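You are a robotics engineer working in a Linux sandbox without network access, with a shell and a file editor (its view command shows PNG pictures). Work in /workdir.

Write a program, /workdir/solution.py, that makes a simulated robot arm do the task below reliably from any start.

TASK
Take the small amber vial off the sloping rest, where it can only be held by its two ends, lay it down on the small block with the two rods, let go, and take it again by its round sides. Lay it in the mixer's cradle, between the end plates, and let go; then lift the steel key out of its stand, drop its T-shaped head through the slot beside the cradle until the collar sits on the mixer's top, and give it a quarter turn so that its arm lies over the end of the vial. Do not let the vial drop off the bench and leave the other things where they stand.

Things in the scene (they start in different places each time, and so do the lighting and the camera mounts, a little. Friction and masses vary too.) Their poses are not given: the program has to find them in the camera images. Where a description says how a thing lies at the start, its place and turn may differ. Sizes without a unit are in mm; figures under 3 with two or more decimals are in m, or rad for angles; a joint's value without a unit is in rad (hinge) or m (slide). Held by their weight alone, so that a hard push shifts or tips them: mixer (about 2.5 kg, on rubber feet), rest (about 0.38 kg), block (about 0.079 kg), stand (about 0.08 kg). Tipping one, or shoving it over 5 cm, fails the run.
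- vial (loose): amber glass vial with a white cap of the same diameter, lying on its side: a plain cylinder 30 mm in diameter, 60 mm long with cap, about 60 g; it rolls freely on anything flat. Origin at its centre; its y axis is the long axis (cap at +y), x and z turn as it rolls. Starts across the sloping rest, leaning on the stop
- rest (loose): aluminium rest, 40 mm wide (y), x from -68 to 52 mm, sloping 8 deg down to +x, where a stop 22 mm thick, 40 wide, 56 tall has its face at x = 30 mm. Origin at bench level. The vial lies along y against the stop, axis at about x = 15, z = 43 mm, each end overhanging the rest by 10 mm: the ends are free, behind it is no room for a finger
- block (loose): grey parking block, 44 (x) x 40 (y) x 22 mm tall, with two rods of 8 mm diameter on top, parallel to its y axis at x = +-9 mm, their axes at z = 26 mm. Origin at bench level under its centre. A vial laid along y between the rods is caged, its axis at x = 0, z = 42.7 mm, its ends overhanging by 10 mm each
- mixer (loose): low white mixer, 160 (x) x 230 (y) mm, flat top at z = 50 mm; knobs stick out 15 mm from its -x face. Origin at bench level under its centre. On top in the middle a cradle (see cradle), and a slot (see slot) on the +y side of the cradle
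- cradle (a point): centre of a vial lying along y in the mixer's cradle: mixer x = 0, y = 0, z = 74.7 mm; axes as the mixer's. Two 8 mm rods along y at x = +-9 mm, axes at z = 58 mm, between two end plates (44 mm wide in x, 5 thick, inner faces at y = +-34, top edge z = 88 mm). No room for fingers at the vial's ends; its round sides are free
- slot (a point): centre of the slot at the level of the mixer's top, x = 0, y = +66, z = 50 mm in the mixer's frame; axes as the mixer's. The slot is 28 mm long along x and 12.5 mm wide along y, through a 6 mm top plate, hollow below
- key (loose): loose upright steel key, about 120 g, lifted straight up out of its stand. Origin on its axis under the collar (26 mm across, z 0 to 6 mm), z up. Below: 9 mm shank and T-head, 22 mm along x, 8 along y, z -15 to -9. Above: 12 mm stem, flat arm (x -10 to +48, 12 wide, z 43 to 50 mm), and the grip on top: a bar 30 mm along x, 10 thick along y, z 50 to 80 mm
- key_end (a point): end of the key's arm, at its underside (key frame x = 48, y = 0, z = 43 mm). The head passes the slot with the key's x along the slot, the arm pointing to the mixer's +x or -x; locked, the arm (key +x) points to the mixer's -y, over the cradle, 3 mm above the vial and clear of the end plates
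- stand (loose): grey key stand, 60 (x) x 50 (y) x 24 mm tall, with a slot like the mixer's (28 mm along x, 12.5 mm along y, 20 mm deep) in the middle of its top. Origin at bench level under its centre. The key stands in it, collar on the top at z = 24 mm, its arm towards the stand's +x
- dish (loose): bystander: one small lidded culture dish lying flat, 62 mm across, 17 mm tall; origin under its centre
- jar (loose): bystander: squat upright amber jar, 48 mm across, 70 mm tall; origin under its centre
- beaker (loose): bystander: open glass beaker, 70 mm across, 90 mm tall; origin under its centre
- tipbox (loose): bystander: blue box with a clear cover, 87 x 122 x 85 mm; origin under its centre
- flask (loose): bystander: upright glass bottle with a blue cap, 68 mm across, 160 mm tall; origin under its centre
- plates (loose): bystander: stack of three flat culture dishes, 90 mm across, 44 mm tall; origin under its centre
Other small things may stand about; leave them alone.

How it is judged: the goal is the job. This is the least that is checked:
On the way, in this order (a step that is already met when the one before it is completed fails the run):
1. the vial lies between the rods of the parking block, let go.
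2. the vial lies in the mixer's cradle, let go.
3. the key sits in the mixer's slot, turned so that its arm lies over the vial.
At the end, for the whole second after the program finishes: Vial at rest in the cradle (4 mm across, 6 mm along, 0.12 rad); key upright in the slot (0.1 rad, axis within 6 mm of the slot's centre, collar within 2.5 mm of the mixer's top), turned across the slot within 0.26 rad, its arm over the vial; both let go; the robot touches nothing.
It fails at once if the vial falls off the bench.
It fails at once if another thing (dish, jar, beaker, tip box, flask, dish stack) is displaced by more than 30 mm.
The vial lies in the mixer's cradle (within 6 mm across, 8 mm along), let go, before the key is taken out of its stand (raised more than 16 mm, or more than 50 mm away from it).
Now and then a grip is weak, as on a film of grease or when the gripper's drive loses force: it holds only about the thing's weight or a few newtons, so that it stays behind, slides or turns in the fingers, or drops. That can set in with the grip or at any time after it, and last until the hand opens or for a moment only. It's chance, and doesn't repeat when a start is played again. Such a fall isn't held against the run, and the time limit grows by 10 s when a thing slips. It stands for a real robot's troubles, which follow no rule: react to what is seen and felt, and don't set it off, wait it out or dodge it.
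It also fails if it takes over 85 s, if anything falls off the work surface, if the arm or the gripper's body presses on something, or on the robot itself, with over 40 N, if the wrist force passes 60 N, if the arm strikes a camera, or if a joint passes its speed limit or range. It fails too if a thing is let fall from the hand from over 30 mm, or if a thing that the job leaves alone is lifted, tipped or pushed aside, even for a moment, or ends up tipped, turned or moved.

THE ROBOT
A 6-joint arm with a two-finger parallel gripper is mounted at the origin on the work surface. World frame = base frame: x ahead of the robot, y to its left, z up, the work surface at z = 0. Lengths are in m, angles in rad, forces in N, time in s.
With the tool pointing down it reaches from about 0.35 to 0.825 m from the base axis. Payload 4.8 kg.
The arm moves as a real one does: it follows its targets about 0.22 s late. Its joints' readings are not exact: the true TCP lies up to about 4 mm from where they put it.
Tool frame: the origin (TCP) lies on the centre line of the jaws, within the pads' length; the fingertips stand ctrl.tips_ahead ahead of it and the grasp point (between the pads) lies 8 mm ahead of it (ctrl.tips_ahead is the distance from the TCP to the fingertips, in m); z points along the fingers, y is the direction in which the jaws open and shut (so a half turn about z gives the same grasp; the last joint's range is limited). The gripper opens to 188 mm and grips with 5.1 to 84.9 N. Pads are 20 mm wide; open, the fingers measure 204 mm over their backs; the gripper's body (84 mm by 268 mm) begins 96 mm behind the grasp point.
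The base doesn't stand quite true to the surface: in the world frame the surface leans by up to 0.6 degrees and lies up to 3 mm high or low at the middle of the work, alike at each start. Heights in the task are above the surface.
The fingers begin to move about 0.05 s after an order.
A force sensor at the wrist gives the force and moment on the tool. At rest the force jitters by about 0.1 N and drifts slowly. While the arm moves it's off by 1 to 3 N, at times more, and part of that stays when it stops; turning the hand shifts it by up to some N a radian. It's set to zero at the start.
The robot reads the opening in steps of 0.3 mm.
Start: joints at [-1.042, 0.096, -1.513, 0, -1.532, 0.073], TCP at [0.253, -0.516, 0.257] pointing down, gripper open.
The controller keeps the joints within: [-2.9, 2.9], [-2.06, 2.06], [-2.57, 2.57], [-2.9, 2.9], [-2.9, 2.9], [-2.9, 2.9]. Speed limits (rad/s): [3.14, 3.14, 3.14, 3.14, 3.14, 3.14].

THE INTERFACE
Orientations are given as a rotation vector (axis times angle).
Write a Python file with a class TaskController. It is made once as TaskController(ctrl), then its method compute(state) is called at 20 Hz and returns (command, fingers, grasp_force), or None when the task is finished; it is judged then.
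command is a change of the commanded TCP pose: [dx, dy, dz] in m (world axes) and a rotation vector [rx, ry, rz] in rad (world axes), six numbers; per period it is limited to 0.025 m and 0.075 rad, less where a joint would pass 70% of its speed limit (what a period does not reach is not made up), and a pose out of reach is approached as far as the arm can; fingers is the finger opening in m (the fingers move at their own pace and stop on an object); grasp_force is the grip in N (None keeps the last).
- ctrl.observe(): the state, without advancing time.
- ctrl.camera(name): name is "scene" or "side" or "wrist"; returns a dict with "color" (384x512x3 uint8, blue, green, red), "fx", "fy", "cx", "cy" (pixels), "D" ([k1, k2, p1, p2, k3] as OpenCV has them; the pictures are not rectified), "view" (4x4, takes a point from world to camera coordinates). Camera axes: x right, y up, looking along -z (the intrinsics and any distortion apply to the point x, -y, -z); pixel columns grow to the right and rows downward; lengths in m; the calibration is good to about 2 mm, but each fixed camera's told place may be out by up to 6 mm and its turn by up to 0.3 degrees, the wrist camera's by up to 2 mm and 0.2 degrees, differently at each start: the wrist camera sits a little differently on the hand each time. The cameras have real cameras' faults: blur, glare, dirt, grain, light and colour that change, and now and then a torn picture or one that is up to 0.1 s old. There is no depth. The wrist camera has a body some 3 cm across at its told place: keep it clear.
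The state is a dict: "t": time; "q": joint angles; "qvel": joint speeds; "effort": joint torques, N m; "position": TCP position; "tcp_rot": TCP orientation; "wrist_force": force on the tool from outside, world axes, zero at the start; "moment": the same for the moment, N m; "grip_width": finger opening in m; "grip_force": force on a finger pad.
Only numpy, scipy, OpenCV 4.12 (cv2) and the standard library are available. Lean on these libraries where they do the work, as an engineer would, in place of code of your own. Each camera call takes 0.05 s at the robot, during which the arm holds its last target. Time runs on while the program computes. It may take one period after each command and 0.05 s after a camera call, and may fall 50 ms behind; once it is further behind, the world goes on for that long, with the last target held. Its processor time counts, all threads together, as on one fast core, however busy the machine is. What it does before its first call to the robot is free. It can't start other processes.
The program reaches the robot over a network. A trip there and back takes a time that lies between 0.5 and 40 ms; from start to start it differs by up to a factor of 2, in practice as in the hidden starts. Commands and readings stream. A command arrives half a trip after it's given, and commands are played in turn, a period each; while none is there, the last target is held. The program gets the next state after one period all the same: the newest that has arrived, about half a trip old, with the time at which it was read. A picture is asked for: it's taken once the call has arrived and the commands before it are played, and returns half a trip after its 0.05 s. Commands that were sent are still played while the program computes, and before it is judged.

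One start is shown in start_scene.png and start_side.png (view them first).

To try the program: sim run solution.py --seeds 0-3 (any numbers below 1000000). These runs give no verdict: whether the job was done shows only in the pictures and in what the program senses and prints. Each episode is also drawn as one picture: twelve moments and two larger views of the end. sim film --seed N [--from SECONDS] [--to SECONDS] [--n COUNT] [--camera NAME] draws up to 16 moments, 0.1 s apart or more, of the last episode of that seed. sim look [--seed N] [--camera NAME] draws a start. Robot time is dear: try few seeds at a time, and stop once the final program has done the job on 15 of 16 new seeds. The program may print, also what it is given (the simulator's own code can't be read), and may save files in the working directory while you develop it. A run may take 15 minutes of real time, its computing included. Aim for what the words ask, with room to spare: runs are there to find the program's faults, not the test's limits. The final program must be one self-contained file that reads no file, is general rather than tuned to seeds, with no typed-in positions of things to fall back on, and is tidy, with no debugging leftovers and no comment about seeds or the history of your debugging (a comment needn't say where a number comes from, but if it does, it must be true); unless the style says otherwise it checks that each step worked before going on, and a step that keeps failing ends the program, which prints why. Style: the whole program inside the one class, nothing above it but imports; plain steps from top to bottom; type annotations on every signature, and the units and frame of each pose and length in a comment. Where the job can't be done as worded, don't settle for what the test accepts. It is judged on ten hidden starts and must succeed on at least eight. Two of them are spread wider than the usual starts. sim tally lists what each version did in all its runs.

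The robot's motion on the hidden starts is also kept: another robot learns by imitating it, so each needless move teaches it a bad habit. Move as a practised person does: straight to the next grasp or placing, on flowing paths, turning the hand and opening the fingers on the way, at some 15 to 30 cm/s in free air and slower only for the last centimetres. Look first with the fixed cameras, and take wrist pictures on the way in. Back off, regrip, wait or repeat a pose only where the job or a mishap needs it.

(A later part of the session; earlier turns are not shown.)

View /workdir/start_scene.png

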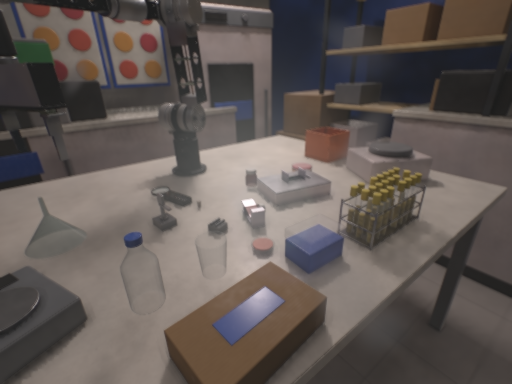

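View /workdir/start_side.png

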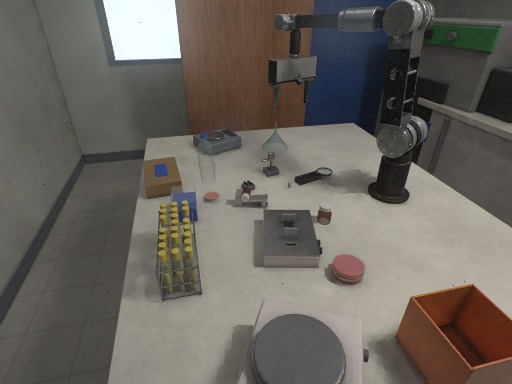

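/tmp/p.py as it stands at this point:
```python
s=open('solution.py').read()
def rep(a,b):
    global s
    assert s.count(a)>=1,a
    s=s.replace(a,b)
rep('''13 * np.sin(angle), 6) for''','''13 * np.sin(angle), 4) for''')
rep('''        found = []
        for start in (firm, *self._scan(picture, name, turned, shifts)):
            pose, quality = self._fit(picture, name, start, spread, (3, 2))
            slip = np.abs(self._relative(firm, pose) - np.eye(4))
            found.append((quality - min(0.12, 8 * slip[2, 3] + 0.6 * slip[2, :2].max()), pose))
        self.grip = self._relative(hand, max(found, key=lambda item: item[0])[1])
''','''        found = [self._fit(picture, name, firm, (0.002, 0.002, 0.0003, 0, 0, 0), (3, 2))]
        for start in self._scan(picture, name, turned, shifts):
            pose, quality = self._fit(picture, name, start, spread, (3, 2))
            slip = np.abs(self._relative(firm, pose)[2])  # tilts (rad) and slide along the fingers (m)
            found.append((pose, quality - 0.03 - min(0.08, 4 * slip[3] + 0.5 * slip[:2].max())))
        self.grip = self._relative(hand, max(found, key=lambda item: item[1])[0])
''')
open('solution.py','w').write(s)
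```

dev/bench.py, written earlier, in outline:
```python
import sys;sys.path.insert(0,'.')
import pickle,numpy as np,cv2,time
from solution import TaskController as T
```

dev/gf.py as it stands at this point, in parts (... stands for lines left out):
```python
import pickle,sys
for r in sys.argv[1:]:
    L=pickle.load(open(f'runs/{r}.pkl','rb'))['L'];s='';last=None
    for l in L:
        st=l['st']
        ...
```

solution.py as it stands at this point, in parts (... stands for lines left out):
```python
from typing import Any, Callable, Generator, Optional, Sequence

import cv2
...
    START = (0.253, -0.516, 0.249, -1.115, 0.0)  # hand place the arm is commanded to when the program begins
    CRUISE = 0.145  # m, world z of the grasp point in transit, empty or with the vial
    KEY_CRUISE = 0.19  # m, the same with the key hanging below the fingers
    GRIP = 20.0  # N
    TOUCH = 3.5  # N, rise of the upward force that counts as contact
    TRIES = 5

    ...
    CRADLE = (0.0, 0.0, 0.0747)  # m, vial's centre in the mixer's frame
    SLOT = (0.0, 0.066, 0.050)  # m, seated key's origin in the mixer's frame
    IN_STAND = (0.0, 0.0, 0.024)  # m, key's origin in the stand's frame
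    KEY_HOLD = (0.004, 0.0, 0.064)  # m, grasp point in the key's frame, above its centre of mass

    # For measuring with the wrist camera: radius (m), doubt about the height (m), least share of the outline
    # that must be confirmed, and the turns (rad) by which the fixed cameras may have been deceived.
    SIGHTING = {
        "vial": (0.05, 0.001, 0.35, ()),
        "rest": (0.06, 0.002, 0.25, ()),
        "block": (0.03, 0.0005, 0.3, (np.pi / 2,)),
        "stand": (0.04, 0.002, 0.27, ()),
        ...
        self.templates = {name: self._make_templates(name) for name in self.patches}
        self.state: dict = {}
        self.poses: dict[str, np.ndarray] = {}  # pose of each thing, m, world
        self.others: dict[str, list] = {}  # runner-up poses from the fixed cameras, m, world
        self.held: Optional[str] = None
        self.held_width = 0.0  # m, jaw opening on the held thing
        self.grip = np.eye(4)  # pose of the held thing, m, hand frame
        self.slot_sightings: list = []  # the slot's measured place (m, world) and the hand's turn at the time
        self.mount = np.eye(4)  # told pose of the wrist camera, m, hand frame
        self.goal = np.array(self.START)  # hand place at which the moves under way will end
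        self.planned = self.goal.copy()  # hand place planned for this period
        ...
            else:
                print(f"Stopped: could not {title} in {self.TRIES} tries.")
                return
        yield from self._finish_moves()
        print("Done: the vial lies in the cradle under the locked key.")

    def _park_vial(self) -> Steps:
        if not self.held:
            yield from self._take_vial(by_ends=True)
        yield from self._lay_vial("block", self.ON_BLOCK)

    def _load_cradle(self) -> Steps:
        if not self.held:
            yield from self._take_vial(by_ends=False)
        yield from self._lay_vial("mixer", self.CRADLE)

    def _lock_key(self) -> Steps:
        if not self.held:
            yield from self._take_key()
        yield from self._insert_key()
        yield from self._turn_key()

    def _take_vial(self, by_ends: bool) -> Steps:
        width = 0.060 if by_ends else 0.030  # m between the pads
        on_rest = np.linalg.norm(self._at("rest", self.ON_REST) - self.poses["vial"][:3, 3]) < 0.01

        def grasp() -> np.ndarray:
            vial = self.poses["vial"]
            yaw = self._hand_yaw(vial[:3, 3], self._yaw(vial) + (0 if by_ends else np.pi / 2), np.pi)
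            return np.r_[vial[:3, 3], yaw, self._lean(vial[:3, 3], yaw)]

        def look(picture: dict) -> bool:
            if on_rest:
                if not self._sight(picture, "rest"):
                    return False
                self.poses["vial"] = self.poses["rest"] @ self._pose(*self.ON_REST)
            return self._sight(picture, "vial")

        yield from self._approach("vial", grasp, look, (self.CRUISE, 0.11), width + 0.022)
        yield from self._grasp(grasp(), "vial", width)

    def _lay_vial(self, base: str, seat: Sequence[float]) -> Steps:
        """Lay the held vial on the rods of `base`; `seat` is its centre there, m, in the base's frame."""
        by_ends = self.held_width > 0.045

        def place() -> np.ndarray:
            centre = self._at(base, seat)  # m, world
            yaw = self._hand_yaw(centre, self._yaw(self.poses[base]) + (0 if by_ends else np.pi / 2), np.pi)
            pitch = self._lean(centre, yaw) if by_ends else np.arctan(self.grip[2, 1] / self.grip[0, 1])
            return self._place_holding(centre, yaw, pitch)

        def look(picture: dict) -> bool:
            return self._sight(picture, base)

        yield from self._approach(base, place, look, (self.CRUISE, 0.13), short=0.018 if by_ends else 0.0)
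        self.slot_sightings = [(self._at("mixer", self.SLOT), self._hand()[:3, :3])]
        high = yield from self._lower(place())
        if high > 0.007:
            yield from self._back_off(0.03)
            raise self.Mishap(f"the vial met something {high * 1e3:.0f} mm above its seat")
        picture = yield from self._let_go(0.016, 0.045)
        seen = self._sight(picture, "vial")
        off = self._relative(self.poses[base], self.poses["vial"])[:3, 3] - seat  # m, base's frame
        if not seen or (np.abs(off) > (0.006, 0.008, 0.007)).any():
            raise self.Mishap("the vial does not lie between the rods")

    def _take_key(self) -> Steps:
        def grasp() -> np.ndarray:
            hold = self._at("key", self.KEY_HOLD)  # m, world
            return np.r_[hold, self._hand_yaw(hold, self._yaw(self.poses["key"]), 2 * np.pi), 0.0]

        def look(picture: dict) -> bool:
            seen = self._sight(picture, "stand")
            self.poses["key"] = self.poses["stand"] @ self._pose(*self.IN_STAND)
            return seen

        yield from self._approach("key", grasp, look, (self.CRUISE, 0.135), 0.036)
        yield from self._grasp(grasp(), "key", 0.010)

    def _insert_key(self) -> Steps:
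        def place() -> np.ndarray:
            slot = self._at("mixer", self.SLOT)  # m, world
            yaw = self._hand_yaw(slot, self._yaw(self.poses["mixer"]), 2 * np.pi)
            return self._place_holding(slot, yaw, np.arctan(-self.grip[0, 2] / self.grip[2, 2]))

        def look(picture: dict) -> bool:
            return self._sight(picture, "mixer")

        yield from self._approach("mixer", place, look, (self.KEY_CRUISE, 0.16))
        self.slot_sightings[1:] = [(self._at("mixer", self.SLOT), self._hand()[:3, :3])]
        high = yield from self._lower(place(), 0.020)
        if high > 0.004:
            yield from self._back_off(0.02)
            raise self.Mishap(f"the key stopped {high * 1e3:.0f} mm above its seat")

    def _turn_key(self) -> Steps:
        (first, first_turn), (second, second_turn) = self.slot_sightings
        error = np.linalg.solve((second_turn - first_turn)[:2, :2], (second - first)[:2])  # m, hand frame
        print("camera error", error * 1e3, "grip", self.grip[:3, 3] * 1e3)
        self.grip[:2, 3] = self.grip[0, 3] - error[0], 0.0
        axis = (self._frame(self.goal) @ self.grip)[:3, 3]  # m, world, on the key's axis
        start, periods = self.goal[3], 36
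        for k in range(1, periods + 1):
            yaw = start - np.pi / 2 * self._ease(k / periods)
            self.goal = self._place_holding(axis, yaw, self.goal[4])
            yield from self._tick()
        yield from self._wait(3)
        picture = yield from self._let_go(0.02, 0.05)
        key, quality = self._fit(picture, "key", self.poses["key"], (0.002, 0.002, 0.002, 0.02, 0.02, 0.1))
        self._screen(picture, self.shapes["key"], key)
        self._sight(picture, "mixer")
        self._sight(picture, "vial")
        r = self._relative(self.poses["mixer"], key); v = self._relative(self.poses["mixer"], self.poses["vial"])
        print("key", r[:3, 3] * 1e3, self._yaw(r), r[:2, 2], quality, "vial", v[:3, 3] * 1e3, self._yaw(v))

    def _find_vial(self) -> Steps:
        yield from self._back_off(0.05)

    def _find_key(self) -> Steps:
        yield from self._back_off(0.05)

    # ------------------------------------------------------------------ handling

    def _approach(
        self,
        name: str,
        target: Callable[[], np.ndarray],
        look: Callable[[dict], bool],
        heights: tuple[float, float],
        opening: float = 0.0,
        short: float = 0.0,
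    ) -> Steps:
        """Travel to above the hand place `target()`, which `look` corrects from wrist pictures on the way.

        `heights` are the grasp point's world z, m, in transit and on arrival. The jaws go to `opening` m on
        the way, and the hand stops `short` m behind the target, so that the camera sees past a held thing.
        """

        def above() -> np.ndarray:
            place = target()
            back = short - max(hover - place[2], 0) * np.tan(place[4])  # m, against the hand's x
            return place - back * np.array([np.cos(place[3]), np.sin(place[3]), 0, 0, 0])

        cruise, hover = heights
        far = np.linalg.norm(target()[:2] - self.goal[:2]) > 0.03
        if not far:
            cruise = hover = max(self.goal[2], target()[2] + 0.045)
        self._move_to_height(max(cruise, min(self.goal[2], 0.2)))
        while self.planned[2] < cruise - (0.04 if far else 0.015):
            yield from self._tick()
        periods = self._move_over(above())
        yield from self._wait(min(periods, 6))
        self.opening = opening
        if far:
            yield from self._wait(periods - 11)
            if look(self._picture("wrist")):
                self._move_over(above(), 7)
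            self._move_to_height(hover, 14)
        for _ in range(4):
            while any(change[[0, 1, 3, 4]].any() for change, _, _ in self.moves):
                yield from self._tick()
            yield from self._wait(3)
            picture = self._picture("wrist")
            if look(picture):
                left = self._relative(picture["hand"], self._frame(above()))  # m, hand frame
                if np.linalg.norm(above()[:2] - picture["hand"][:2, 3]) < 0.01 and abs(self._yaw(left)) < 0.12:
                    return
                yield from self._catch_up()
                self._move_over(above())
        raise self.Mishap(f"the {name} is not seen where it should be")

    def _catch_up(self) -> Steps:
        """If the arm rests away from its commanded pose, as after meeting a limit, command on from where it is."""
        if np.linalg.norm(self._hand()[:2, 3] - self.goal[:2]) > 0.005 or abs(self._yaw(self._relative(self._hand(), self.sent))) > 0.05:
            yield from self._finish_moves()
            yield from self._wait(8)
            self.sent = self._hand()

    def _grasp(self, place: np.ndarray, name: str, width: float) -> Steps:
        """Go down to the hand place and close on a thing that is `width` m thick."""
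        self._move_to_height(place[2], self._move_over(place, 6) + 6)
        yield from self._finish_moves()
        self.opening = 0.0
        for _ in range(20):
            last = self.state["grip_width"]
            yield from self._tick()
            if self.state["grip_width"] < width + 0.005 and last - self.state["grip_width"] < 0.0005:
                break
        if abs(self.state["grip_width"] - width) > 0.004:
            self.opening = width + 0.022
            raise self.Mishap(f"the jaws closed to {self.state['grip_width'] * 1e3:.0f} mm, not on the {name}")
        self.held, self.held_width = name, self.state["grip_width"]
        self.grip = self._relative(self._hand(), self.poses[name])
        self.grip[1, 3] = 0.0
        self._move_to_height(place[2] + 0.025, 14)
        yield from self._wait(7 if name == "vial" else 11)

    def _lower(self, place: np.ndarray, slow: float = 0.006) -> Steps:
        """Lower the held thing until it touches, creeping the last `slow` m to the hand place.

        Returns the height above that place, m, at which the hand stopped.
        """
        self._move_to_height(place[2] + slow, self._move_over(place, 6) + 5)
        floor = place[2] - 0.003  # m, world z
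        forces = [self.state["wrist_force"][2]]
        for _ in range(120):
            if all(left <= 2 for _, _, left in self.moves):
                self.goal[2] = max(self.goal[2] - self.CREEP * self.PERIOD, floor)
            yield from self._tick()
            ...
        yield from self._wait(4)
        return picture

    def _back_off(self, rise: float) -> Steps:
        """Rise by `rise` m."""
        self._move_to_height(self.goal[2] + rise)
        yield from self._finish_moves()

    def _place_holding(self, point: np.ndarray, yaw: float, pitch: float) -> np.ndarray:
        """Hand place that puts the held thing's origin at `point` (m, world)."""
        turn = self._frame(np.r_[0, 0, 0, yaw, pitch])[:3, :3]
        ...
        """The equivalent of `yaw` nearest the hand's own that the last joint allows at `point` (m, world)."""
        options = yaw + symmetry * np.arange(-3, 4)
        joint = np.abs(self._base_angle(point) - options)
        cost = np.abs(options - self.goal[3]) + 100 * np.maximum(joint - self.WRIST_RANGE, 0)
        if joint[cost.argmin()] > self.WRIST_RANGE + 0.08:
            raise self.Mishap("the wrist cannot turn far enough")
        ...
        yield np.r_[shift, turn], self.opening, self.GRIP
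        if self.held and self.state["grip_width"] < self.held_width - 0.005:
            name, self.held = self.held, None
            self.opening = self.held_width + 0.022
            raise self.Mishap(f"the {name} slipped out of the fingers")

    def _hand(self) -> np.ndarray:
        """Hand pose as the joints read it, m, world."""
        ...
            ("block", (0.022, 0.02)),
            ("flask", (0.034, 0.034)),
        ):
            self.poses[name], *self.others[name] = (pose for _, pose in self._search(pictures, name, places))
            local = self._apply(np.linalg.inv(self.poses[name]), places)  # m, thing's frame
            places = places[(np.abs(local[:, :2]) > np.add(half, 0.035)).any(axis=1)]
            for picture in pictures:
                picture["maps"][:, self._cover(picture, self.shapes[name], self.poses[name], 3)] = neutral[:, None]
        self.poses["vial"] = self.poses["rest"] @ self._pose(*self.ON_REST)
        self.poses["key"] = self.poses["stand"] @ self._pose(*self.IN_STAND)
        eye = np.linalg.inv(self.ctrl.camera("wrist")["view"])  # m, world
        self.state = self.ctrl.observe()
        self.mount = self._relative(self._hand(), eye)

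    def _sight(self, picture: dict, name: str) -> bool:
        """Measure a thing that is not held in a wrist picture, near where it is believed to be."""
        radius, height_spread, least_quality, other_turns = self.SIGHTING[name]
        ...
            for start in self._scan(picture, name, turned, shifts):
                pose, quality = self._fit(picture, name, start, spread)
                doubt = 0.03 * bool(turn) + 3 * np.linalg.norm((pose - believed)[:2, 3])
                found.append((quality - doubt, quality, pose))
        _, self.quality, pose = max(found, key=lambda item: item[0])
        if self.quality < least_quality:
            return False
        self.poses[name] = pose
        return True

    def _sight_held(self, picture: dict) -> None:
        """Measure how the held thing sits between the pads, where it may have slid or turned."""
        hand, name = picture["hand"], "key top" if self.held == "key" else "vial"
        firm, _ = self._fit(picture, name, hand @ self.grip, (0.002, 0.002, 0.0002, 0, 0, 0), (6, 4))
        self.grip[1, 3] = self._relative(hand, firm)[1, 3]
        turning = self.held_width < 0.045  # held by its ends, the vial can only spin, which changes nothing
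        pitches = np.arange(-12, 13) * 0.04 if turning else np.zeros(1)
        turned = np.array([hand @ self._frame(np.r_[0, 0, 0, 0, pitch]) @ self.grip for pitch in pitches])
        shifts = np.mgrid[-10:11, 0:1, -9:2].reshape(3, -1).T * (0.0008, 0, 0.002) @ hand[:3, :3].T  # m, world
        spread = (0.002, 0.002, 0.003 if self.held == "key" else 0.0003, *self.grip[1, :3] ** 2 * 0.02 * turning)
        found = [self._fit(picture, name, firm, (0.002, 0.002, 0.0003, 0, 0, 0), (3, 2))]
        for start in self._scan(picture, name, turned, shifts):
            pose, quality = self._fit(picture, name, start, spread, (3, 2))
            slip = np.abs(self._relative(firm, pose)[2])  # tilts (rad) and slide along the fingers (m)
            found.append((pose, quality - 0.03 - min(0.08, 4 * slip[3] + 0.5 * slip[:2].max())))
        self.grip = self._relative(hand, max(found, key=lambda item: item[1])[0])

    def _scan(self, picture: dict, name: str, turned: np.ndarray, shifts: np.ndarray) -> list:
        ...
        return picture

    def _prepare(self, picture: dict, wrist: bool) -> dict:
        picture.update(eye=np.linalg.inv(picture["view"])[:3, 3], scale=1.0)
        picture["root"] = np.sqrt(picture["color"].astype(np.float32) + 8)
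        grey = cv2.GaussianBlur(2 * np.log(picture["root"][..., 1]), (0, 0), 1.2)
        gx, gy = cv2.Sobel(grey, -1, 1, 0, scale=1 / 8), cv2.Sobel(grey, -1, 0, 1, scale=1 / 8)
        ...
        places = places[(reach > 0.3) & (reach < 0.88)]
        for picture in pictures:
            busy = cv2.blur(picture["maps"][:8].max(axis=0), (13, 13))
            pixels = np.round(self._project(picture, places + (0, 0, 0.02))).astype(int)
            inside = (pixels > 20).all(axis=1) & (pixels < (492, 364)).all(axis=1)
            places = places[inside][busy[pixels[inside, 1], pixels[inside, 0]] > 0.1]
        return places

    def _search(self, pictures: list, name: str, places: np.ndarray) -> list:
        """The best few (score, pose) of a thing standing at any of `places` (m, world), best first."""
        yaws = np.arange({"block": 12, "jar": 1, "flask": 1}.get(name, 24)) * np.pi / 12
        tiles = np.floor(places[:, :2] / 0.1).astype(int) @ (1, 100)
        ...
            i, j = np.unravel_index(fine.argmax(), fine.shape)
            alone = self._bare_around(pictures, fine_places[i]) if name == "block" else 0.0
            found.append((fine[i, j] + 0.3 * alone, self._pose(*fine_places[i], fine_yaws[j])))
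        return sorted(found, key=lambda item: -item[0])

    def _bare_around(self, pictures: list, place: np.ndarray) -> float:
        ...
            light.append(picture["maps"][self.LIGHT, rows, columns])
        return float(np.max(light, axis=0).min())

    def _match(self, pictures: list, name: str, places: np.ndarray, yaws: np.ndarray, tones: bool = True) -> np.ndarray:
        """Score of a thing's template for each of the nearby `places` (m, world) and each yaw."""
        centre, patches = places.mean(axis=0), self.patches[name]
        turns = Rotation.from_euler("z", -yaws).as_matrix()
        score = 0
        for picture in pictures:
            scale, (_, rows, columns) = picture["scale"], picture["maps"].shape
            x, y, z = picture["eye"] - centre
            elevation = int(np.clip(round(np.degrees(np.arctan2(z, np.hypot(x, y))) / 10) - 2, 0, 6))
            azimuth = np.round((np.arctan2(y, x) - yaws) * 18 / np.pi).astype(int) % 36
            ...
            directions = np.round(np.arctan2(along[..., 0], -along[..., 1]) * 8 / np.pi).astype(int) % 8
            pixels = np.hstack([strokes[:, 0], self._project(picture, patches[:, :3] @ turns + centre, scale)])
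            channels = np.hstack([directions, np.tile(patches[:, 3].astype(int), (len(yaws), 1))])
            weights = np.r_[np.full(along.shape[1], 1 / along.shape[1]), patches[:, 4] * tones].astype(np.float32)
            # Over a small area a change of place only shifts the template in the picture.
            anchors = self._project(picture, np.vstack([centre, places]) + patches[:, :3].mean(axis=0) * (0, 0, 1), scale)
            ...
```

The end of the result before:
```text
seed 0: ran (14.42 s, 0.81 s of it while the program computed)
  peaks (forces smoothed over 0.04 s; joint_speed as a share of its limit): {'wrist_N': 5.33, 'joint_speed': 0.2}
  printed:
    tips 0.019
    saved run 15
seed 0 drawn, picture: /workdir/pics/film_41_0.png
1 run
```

View /workdir/pics/film_41_0.png

```bash
cd /workdir && python3 - <<'E'
import pickle,cv2,numpy as np
d=pickle.load(open('runs/15.pkl','rb'))
P=[p for p in d['P'] if p['t']>4.5]
rows=[]
for k in (0,1,2,4,11):
    rows.append(np.hstack([p['color'] for p in P[3*k:3*k+3]]));print([(p['cam'],round(p['t'],1)) for p in P[3*k:3*k+3]])
cv2.imwrite('pics/a.png',np.vstack(rows))
E
```

View /workdir/pics/a.png

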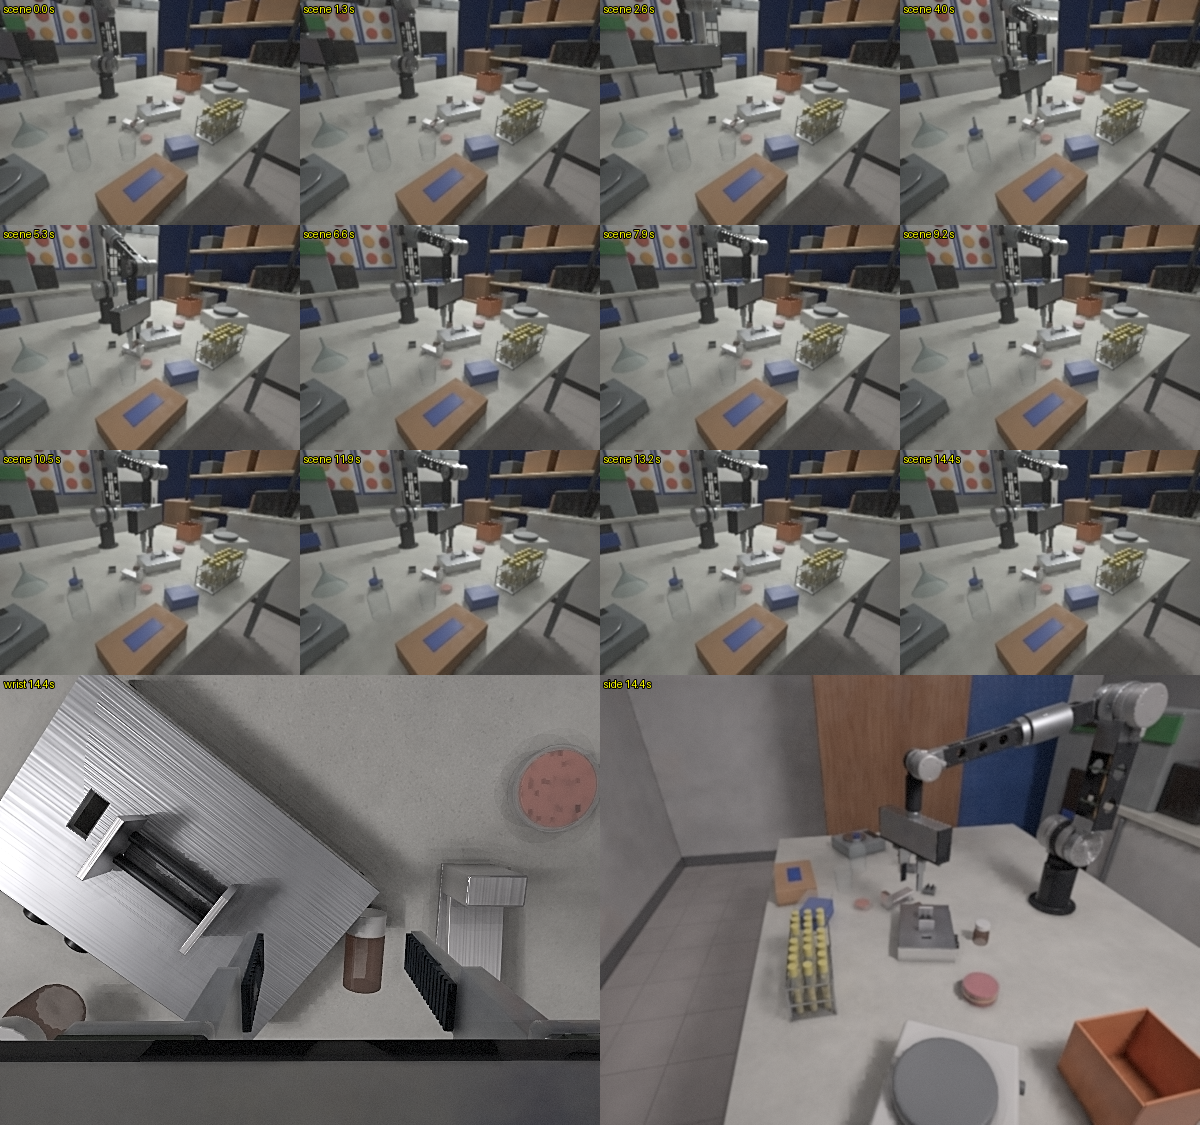

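```text
[('scene', 6.4), ('side', 6.4), ('wrist', 6.4)]
[('scene', 7.0), ('side', 7.0), ('wrist', 7.0)]
[('scene', 7.6), ('side', 7.6), ('wrist', 7.6)]
[('scene', 8.8), ('side', 8.8), ('wrist', 8.8)]
[('scene', 12.9), ('side', 12.9), ('wrist', 12.9)]
```

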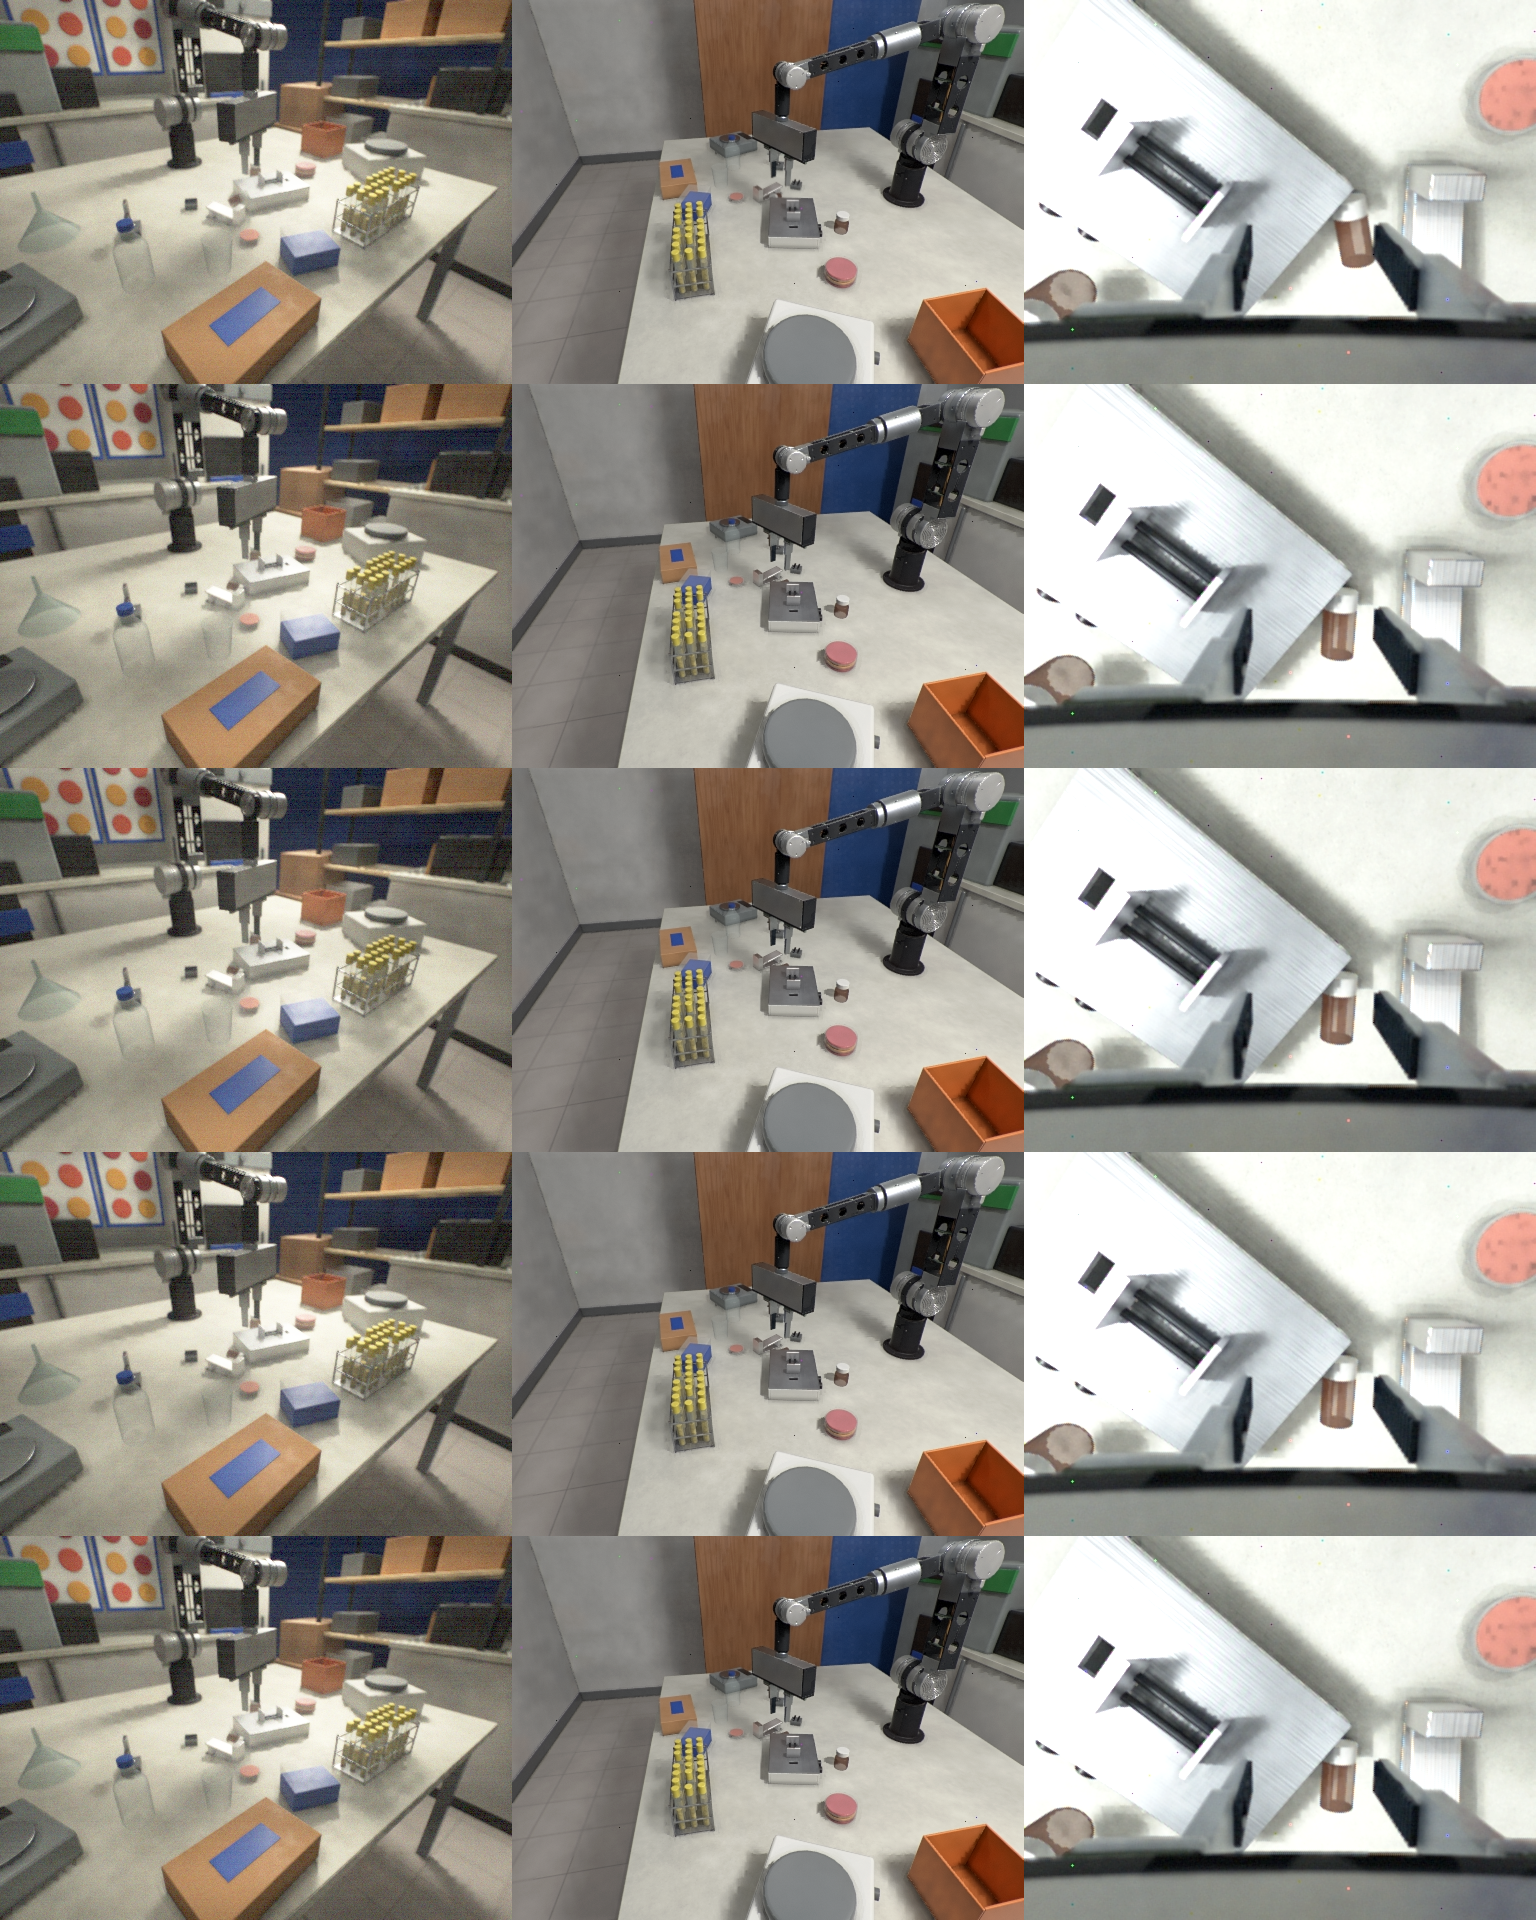

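```bash
cd /workdir && cat > /tmp/p.py <<'E'
s=open('solution.py').read()
def rep(a,b):
    global s
    assert s.count(a)==1,(s.count(a),a)
    s=s.replace(a,b)
def cut(a,b,new):
    global s
    i=s.index(a); j=s.index(b,i); s=s[:i]+new+s[j:]

rep('from typing import','from operator import itemgetter\nfrom typing import')
rep('''    GRIP = 20.0  # N
''','''    LOOKOUT = 0.27  # m, the same while looking for a dropped thing
    GRIP = 20.0  # N
''')
rep('TRIES = 5','TRIES = 6')
rep('(0.004, 0.0, 0.064)  # m, grasp point in the key\'s frame, above its centre of mass\n',
'''(0.004, 0.0, 0.066)  # m, grasp point in the key's frame, above its centre of mass
    NUDGES = ((0, 0), (0, 0), (0.003, 0), (-0.003, 0), (0, 0.002), (0, -0.002))  # m, mixer's frame, after each miss
''')
rep('''        "vial": (0.05, 0.001, 0.35, ()),
''','''        "vial": (0.05, 0.001, 0.22, ()),
        "key": (0.04, 0.001, 0.25, ()),
''')
rep('''        self.others: dict[str, list] = {}  # runner-up poses from the fixed cameras, m, world
''','''        self.runners_up: dict[str, np.ndarray] = {}  # second guess for things not yet seen from near, m, world
''')
rep('''        self.slot_sightings: list = []  # the slot's measured place (m, world) and the hand's turn at the time
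''','''        self.misses = 0  # times the key's head has missed the slot
''')
cut('    def _park_vial','    # ------------------------------------------------------------------ handling','''    def _park_vial(self) -> Steps:
        if not self.held and not self._vial_in("block", self.ON_BLOCK):
            yield from self._take_vial(by_ends=True)
        if self.held:
            yield from self._lay_vial("block", self.ON_BLOCK)

    def _load_cradle(self) -> Steps:
        if not self.held and not self._vial_in("mixer", self.CRADLE):
            yield from self._take_vial(by_ends=False)
        if self.held and self.held_width > 0.045:  # it had dropped where only its ends were free
            yield from self._lay_vial("block", self.ON_BLOCK)
            yield from self._take_vial(by_ends=False)
        if self.held:
            yield from self._lay_vial("mixer", self.CRADLE)

    def _lock_key(self) -> Steps:
        if not self.held and not self._key_locked():
            yield from self._take_key()
        if self.held and not self._key_in_slot():
            yield from self._insert_key()
        if self.held:
            yield from self._turn_key()

    def _take_vial(self, by_ends: bool) -> Steps:
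        """Pick up the vial, by its ends or by its sides as asked, unless only the other way leaves room."""
        base = "rest" if self._vial_in("rest", self.ON_REST) else "vial"
        by_ends, aside = self._free_grasp(by_ends)
        width = 0.060 if by_ends else 0.030  # m between the pads

        def grasp() -> np.ndarray:
            turn = self.poses["vial"] @ self._pose(0, 0, 0, 0 if by_ends else np.pi / 2)
            hold = self._apply(turn, np.array([aside, 0, 0]))  # m, world
            hold[2] = max(hold[2], self.ctrl.tips_ahead - self.GRASP_AHEAD + 0.007)
            yaw = self._hand_yaw(hold, self._yaw(turn), np.pi)
            return np.r_[hold, yaw, self._lean(hold, yaw)]

        def look(picture: dict) -> bool:
            if base == "rest":
                if not self._sight(picture, "rest"):
                    return False
                self.poses["vial"] = self.poses["rest"] @ self._pose(*self.ON_REST)
            return self._sight(picture, "vial")

        yield from self._approach(base, grasp, look, (self.CRUISE, 0.11), width + 0.022)
        yield from self._grasp(grasp(), "vial", width)
        yield from self._lift(7)

    def _lay_vial(self, base: str, seat: Sequence[float]) -> Steps:
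        """Lay the held vial on the rods of `base`; `seat` is its centre there, m, in the base's frame."""
        by_ends = self.held_width > 0.045

        def place() -> np.ndarray:
            centre = self._at(base, seat)  # m, world
            yaw = self._hand_yaw(centre, self._yaw(self.poses[base]) + (0 if by_ends else np.pi / 2), np.pi)
            pitch = self._lean(centre, yaw) if by_ends else np.arctan(self.grip[2, 1] / self.grip[0, 1])
            return self._place_holding(centre, yaw, pitch)

        def look(picture: dict) -> bool:
            return self._sight(picture, base)

        yield from self._approach(base, place, look, (self.CRUISE, 0.13), short=0.018 if by_ends else 0.0)
        high = yield from self._lower(place(), 0.005)
        if high > 0.02:
            raise self.Mishap(f"the vial met something {high * 1e3:.0f} mm above its seat")
        picture = yield from self._let_go(0.016, 0.045)
        if not (self._sight(picture, "vial") and self._vial_in(base, seat)):
            raise self.Mishap("the vial is not seen between the rods")

    def _take_key(self) -> Steps:
        """Take the key by its bar, and lift it unless it already sits in the slot."""
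        base = "key" if self._key_in_slot() else "stand"

        def grasp() -> np.ndarray:
            hold = self._at("key", self.KEY_HOLD)  # m, world
            return np.r_[hold, self._hand_yaw(hold, self._yaw(self.poses["key"]), 2 * np.pi), 0.0]

        def look(picture: dict) -> bool:
            seen = self._sight(picture, base)
            if base == "stand":
                self.poses["key"] = self.poses["stand"] @ self._pose(*self.IN_STAND)
            return seen

        yield from self._approach(base, grasp, look, (self.CRUISE, 0.135), 0.036)
        yield from self._grasp(grasp(), "key", 0.010)
        if base == "stand":
            yield from self._lift(11)

    def _insert_key(self) -> Steps:
        """Lower the key's head through the slot until the collar is felt to sit on the mixer's top."""

        def place() -> np.ndarray:
            slot = self._at("mixer", np.add(self.SLOT, (*self.NUDGES[self.misses], 0)))  # m, world
            yaw = self._hand_yaw(slot, self._yaw(self.poses["mixer"]), 2 * np.pi)
            return self._place_holding(slot, yaw, np.arctan(-self.grip[0, 2] / self.grip[2, 2]))

        def look(picture: dict) -> bool:
            return self._sight(picture, "mixer")

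        yield from self._approach("mixer", place, look, (self.KEY_CRUISE, 0.16))
        high = yield from self._lower(place(), 0.018)
        if high > 0.008:
            self.misses += 1
            self.grip[2, 3] -= np.clip(high - 0.015, 0, 0.015)  # the head hangs 15 mm below the collar
            raise self.Mishap(f"the key stopped {high * 1e3:.0f} mm above its seat")

    def _turn_key(self) -> Steps:
        """Turn the seated key about its own axis until its arm points along the mixer's -y, and let go."""
        self.grip[1, 3] = 0.0  # the jaws centre the bar, whatever the camera's offset
        axis = (self._frame(self.goal) @ self.grip)[:3, 3]  # m, world
        start = self.goal[3]
        turn = self._hand_yaw(axis, self._yaw(self.poses["mixer"]) - np.pi / 2, 2 * np.pi) - start
        periods = int(10 + 15 * abs(turn))
        before = self.state["wrist_force"]  # N, world
        for k in range(1, periods + 4):
            push = self.state["wrist_force"] - before  # N, world
            axis += 1e-4 * (push - push.clip(-6, 6)).clip(-5, 5)  # give way if the key binds
            self.goal = self._place_holding(axis, start + turn * self._ease(min(k / periods, 1)), self.goal[4])
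            yield from self._tick()
        picture = yield from self._let_go(0.02, 0.05)
        if not (self._sight(picture, "key") and self._key_locked()):
            raise self.Mishap("the key is not seen locked")

    # ------------------------------------------------------------------ checks and recovery

    def _vial_in(self, base: str, seat: Sequence[float]) -> bool:
        """Whether the vial was last seen along the y axis of `base`, centred on `seat` (m, the base's frame)."""
        vial = self._relative(self.poses[base], self.poses["vial"])  # m, base's frame
        return bool((np.abs(vial[:3, 3] - seat) < (0.006, 0.009, 0.012)).all() and abs(vial[0, 1]) < 0.2)

    def _key_in_slot(self) -> bool:
        return bool(np.linalg.norm((self.poses["key"][:3, 3] - self._at("mixer", self.SLOT))[:2]) < 0.012)

    def _key_locked(self) -> bool:
        turn = self._yaw(self._relative(self.poses["mixer"], self.poses["key"]))
        return self._key_in_slot() and abs(turn + np.pi / 2) < 0.15

    def _find_vial(self) -> Steps:
        """Look for the vial where it last lay, then all round the hand, and last with the fixed cameras."""
        yield from self._rise_to(self.poses["vial"][2, 3] + 0.07)
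        if self._sight(self._picture("wrist"), "vial"):
            return
        self.opening = 0.188
        yield from self._rise_to(self.LOOKOUT)
        picture = self._picture("wrist")
        picture["maps"] = self._evidence(picture["color"], 0.5)
        for pose in self._search([picture], "vial", self._resting_places([picture])):
            self.poses["vial"] = pose
            if self._sight(picture, "vial"):
                return
        pictures = [self._picture("scene"), self._picture("side")]
        self.poses["vial"] = self._search(pictures, "vial", self._resting_places(pictures))[0]

    def _resting_places(self, pictures: list) -> np.ndarray:
        """Where in the pictures a lying vial's centre could be, m, world."""
        places = self._busy_places(pictures) + (0, 0, 0.015)
        places = places[np.linalg.norm((places - self.poses["jar"][:3, 3])[:, :2], axis=1) > 0.035]
        for name, half, height in (
            ("mixer", (0.08, 0.115), 0.065),
            ("mixer", (0.012, 0.012), self.CRADLE[2]),
            ("rest", (0.06, 0.02), self.ON_REST[2]),
            ("block", (0.02, 0.02), self.ON_BLOCK[2]),
        ):
            local = self._apply(np.linalg.inv(self.poses[name]), places)  # m, thing's frame
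            places[(np.abs(local[:, :2]) < half).all(axis=1), 2] = height
        return places

    def _free_grasp(self, by_ends: bool) -> tuple[bool, float]:
        """Whether to take the vial by its ends, and how far (m, along the pads) from its centre, to miss its neighbours."""
        options = []
        for ends in (by_ends, not by_ends):
            half = 0.030 if ends else 0.015  # m
            fingers = np.array([(x, side * (half + y), -0.006) for x in (-0.012, 0.012) for y in (0.004, 0.02) for side in (-1, 1)])
            turn = self.poses["vial"] @ self._pose(0, 0, 0, 0 if ends else np.pi / 2)
            for aside in np.array([0, 1, -1, 2, -2]) * (0.003 if ends else 0.006):
                points = self._apply(turn, fingers + (aside, 0, 0))  # m, world
                blocked = 0
                for name in ("mixer", "rest", "block", "stand", "jar"):
                    local = self._apply(np.linalg.inv(self.poses[name]), points)  # m, thing's frame
                    parts = self.shapes[name][:2] if name == "rest" else self.shapes[name]  # without its vial
                    blocked += self._crossed(parts, local, np.array([0, 0, 100.0])).any(axis=1).sum()
                options.append((blocked, ends, aside))
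        return min(options, key=itemgetter(0))[1:]

    def _find_key(self) -> Steps:
        """Look whether the key has stayed in its stand or sits in the slot."""
        yield from self._rise_to(self.KEY_CRUISE - 0.03)
        picture = self._picture("wrist")
        in_stand = self.poses["stand"] @ self._pose(*self.IN_STAND)
        in_slot = self._pose(*self._at("mixer", self.SLOT), self.goal[3])
        nearer = np.argmin([np.linalg.norm(pose[:2, 3] - self.goal[:2]) for pose in (in_stand, in_slot)])
        self.poses["key"] = (in_stand, in_slot)[nearer]
        if "stand" not in self.runners_up and not self._sight(picture, "key"):
            raise self.Mishap("the key stands neither in its stand nor in the slot")

''')
rep('''        raise self.Mishap(f"the {name} is not seen where it should be")
''','''        if name in self.runners_up:
            self._suppose(name, self.runners_up[name], self.poses[name])
        raise self.Mishap(f"the {name} is not seen where it should be")
''')
rep('''            cruise = hover = max(self.goal[2], target()[2] + 0.045)
''','''            cruise = hover = np.clip(self.goal[2], target()[2] + 0.045, max(hover, target()[2] + 0.045))
''')
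rep('''        self._move_to_height(max(cruise, min(self.goal[2], 0.2)))
''','''        self._move_to_height(max(cruise, min(self.goal[2], 0.2)) if far else cruise)
''')
cut('    def _grasp(','    def _lower(','''    def _grasp(self, place: np.ndarray, name: str, width: float) -> Steps:
        """Go down to the hand place and close on a thing that is `width` m thick."""
        self._move_to_height(place[2], self._move_over(place, 6) + 6)
        before = self.state["wrist_force"][2]  # N, world
        while self.moves:
            yield from self._tick()
            if self.state["wrist_force"][2] - before > 2.5 * self.TOUCH:
                self._halt(self._hand()[2, 3] + 0.005)
                raise self.Mishap(f"the fingers met something on their way to the {name}")
        self.opening = 0.0
        for _ in range(20):
            last = self.state["grip_width"]
            yield from self._tick()
            if self.state["grip_width"] < width + 0.005 and last - self.state["grip_width"] < 0.0005:
                break
        if abs(self.state["grip_width"] - width) > 0.004:
            self.opening = max(width, self.state["grip_width"]) + 0.022
            yield from self._wait(5)
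            raise self.Mishap(f"the jaws did not close on the {name}")
        self.held, self.held_width = name, self.state["grip_width"]
        self.grip = self._relative(self._hand(), self.poses[name])
        self.grip[1, 3] = 0.0

    def _lift(self, periods: int) -> Steps:
        """Ease the held thing straight up for some periods, before the next move joins in."""
        self._move_to_height(self.goal[2] + 0.025, 14)
        yield from self._wait(periods)

''')
rep('slow: float = 0.006)','slow: float)')
rep('floor = place[2] - 0.003','floor = place[2] - 0.009')
cut('    def _back_off','    def _place_holding','''    def _rise_to(self, z: float) -> Steps:
        """Come to rest at world height `z`, m, or where the hand is if that is higher."""
        self._move_to_height(max(z, self.goal[2]))
        yield from self._finish_moves()
        yield from self._wait(3)

''')
rep('''cost = np.abs(options - self.goal[3]) + 100''','''cost = np.abs(options - self.goal[3]) + 0.2 * joint + 100''')
rep('''            self.opening = self.held_width + 0.022
            raise''','''            self.opening = self.held_width + 0.022
            self._halt(self.planned[2])
            raise''')
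rep('''            self.poses[name], *self.others[name] = (pose for _, pose in self._search(pictures, name, places))
''','''            self._suppose(name, *self._search(pictures, name, places)[:2])
''')
rep('''        self.poses["vial"] = self.poses["rest"] @ self._pose(*self.ON_REST)
        self.poses["key"] = self.poses["stand"] @ self._pose(*self.IN_STAND)
        eye''','''        eye''')
rep('''    def _sight(self''','''    def _suppose(self, name: str, pose: np.ndarray, runner_up: np.ndarray) -> None:
        """Take a thing, with what it carries at the start, to be at `pose` rather than `runner_up` (m, world)."""
        self.poses[name], self.runners_up[name] = pose, runner_up
        if name == "rest":
            self.poses["vial"] = pose @ self._pose(*self.ON_REST)
        if name == "stand":
            self.poses["key"] = pose @ self._pose(*self.IN_STAND)

    def _sight(self''')
rep('''                found.append((quality - doubt, quality, pose))
        _, self.quality, pose = max(found, key=lambda item: item[0])
''','''                if name == "vial" and self._amber(picture, pose) < 0.1:
                    quality = 0.0
                found.append((quality - doubt, quality, pose))
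        _, self.quality, pose = max(found, key=itemgetter(0))
''')
rep('''        self.poses[name] = pose
        return True
''','''        self.poses[name] = pose
        self.runners_up.pop(name, None)
        return True

    def _amber(self, picture: dict, pose: np.ndarray) -> float:
        """How much redder the glass of a vial at `pose` (m, world) is than its cap and what lies round it."""
        glass = [(x, y, 0.01) for x in (-0.006, 0.006) for y in (-0.022, -0.012, -0.002, 0.006)]  # m, vial's frame
        around = [(x, y, 0) for x in (-0.021, 0.021) for y in (-0.02, 0, 0.02)] + [(0, 0.024, 0.012)] * 3
        pixels = self._project(picture, self._apply(pose, np.array(glass + around)))
        columns, rows = np.round(pixels.clip(0, (511, 383))).astype(int).T
        red = 2 * np.log(picture["root"][rows, columns, 2] / picture["root"][rows, columns, 1])
        return float(np.quantile(red[: len(glass)], 0.3) - np.median(red[len(glass) :]))
''')
rep('key=lambda item: item[1])[0]','key=itemgetter(1))[0]')
rep('''The best few (score, pose) of a thing standing at any of `places` (m, world), best first.''','''The likeliest few poses of a thing standing at any of `places` (m, world), best first.''')
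rep('''return sorted(found, key=lambda item: -item[0])''','''return [pose for _, pose in sorted(found, key=itemgetter(0), reverse=True)]''')
rep(''', yaws: np.ndarray, tones: bool = True)''',''', yaws: np.ndarray)''')
rep('''patches[:, 4] * tones]''','''patches[:, 4]]''')
rep('''            scale, (_, rows, columns) = picture["scale"], picture["maps"].shape
''','''            _, rows, columns = picture["maps"].shape
            scale = columns / 512
''')
rep('''        picture.update(eye=np.linalg.inv(picture["view"])[:3, 3], scale=1.0)
''','''        picture["eye"] = np.linalg.inv(picture["view"])[:3, 3]  # m, world
''')
rep('''            pixels = np.round(self._project(picture, places + (0, 0, 0.02))).astype(int)
''','''            busy = cv2.resize(busy, (512, 384))
            pixels = np.round(self._project(picture, places + (0, 0, 0.02))).astype(int)
''')
rep('''        yield from self._finish_moves()
        print("Done''','''        yield from self._finish_moves()
        print("Done''')
open('solution.py','w').write(s)
E
python3 /tmp/p.py; cat > dev/chk.py <<'E'
import sys;sys.path.insert(0,'dev')
from bench import *
def full(p):
    pic=prep(p)
    if p['held']: v._screen(pic,v.shapes[p['held']],pic['hand']@p['grip'])
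    v._screen(pic,v._fingers(),pic['hand']);return pic
if __name__=='__main__':
  for r in map(int,sys.argv[1:]):
    d=pickle.load(open(f'runs/{r}.pkl','rb'));o=f'{r} vial'
    for f in d['F']:
        if f.get('final') and f['name']=='vial' and not f['held']:
            pic=full(d['P'][f['id']]);v.poses['vial']=f['pose'];ok=v._sight(pic,'vial')
            o+=f" #{f['id']} q{v.quality:.2f} a{v._amber(pic,f['pose']):.2f}/{v._amber(pic,f['pose']@v._pose(0,0,0,np.pi)):.2f}"
    print(o);o='   key'
    for f in d['F']:
        if f.get('final') and f['name']=='stand':
            pic=full(d['P'][f['id']]);v.poses['key']=f['pose']@v._pose(*v.IN_STAND);v._sight(pic,'key');o+=f" stand#{f['id']} q{v.quality:.2f}"
    pic=full(d['P'][-1]);M=d['poses']['mixer'];v.poses['mixer']=M
    v.poses['key']=M@v._pose(*v.SLOT,-np.pi/2);v._sight(pic,'key');K=v._relative(M,v.poses['key']);o+=f" final q{v.quality:.2f} {K[:3,3]*1e3} {v._yaw(K):.2f}"
    o+=' false:'
    for f in d['F']:
        if f.get('final') and f['name']=='mixer' and f['held']=='vial':
            pic=full(d['P'][f['id']])
            for a in (0,-1.57): v.poses['key']=f['pose']@v._pose(*v.SLOT,a);v._sight(pic,'key');o+=f" {v.quality:.2f}"
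    print(o)
E
export OMP_NUM_THREADS=1 OPENBLAS_NUM_THREADS=1; python3 dev/chk.py 10 11 12 13 14
cat > dev/fv.py <<'E'
import sys;sys.path.insert(0,'dev')
from chk import *
d=pickle.load(open('runs/15.pkl','rb'));v.poses=dict(d['poses'])
p=d['P'][-1];pic=full(p);t=time.process_time();pic['maps']=v._evidence(pic['color'],.5)
for P in v._search([pic],'vial',v._resting_places([pic])):
    v.poses['vial']=P;ok=v._sight(pic,'vial');print(P[:3,3]*1e3,v._yaw(P),ok,v.quality,v.poses['vial'][:3,3]*1e3,v._yaw(v.poses['vial']),v._free_grasp(True),v._free_grasp(False),time.process_time()-t)
pics=[v._prepare({k:p[k] for k in ('color','fx','fy','cx','cy','D','view')},False) for p in d['P'][-3:-1]]
for P in v._search(pics,'vial',v._resting_places(pics)): print(P[:3,3]*1e3,v._yaw(P))
E
python3 dev/fv.py
```

```text
10 vial #2 q0.67 a0.31/0.28 #3 q0.67 a0.33/0.31 #6 q0.71 a0.36/0.35 #7 q0.69 a0.32/0.27 #10 q0.63 a0.14/0.10 #15 q0.71 a0.26/0.25
   key stand#11 q0.39 stand#12 q0.46 final q0.37 [ 3.2 66.1 49.9] -1.60 false: 0.00 0.00 0.00 0.00
11 vial #2 q0.68 a0.23/0.21 #3 q0.57 a0.21/0.19 #6 q0.64 a0.25/0.29 #7 q0.63 a0.26/0.35 #10 q0.48 a0.39/0.34 #15 q0.56 a0.32/0.22
   key stand#11 q0.44 stand#12 q0.51 final q0.39 [-1.4 65.3 49.8] -1.54 false: 0.11 0.23 0.13 0.19
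12 vial #2 q0.62 a0.23/0.23 #3 q0.71 a0.21/0.21 #6 q0.69 a0.62/0.53 #7 q0.63 a0.69/0.47 #10 q0.44 a0.41/0.27 #15 q0.68 a0.75/0.64
   key stand#11 q0.40 stand#12 q0.49 final q0.37 [-1.1 70.2 48.9] -1.59 false: 0.00 0.00 0.00 0.00
13 vial #2 q0.67 a0.48/0.26 #3 q0.73 a0.38/0.25 #7 q0.69 a0.71/0.67 #8 q0.64 a0.74/0.31 #11 q0.59 a0.40/0.29 #16 q0.59 a0.92/0.45
   key stand#12 q0.48 stand#13 q0.48 final q0.33 [ 1.6 60.4 50. ] -1.58 false: 0.00 0.00 0.00 0.00
14 vial #2 q0.55 a0.14/0.13 #3 q0.68 a0.11/0.09 #6 q0.71 a0.35/0.35 #7 q0.67 a0.39/0.24 #10 q0.39 a0.44/0.27 #11 q0.54 a0.45/0.22 #13 q0.40 a0.42/0.27 #19 q0.46 a0.44/0.22
   key stand#14 q0.34 stand#15 q0.42 final q0.38 [-3.2 70.8 50.5] -1.54 false: 0.00 0.00 0.00 0.00 0.00 0.00
[500. -54.  15.] -1.1471975511965973 True 0.6850150574817003 [498.2 -52.6  14.7] -1.165379261717084 (True, np.float64(0.0)) (False, np.float64(0.0)) 0.05647338700000004
[484.5 -60.   15. ] 1.882595714594046 True 0.5970869338834853 [483.6 -58.8  14.5] 1.974308251672991 (True, np.float64(0.0)) (False, np.float64(0.0)) 0.07942774699999999
[603.5 148.5  65. ] 1.6825957145940458 False 0.0 [603.5 148.5  65. ] 1.6825957145940458 (True, np.float64(0.0)) (False, np.float64(0.0)) 0.10738759500000006
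[ 449.5 -124.5   15. ] 0.3735987755982985 False 0.0 [ 449.5 -124.5   15. ] 0.3735987755982985 (True, np.float64(0.0)) (False, np.float64(0.006)) 0.132031499
[665.5 -96.   15. ] 0.9353981633974483 False 0.11916593257989741 [665.5 -96.   15. ] 0.9353981633974483 (True, np.float64(0.0)) (False, np.float64(0.0)) 0.15841302099999988
[507. -55.  15.] -2.2061944901923454 False 0.18491575580414504 [507. -55.  15.] -2.2061944901923454 (True, np.float64(0.0)) (False, np.float64(0.0)) 0.18325275800000007
[392. 354.  15.] 0.8353981633974483
[204.5 601.5  15. ] 0.6853981633974475
[ 668.  -105.5   15. ] -0.8971975511965982
[ 682.5 -105.5   15. ] -1.3589969389957475
[206.  590.5  15. ] 2.5179938779914943
[ 669.  -111.5   15. ] 0.8853981633974477
```

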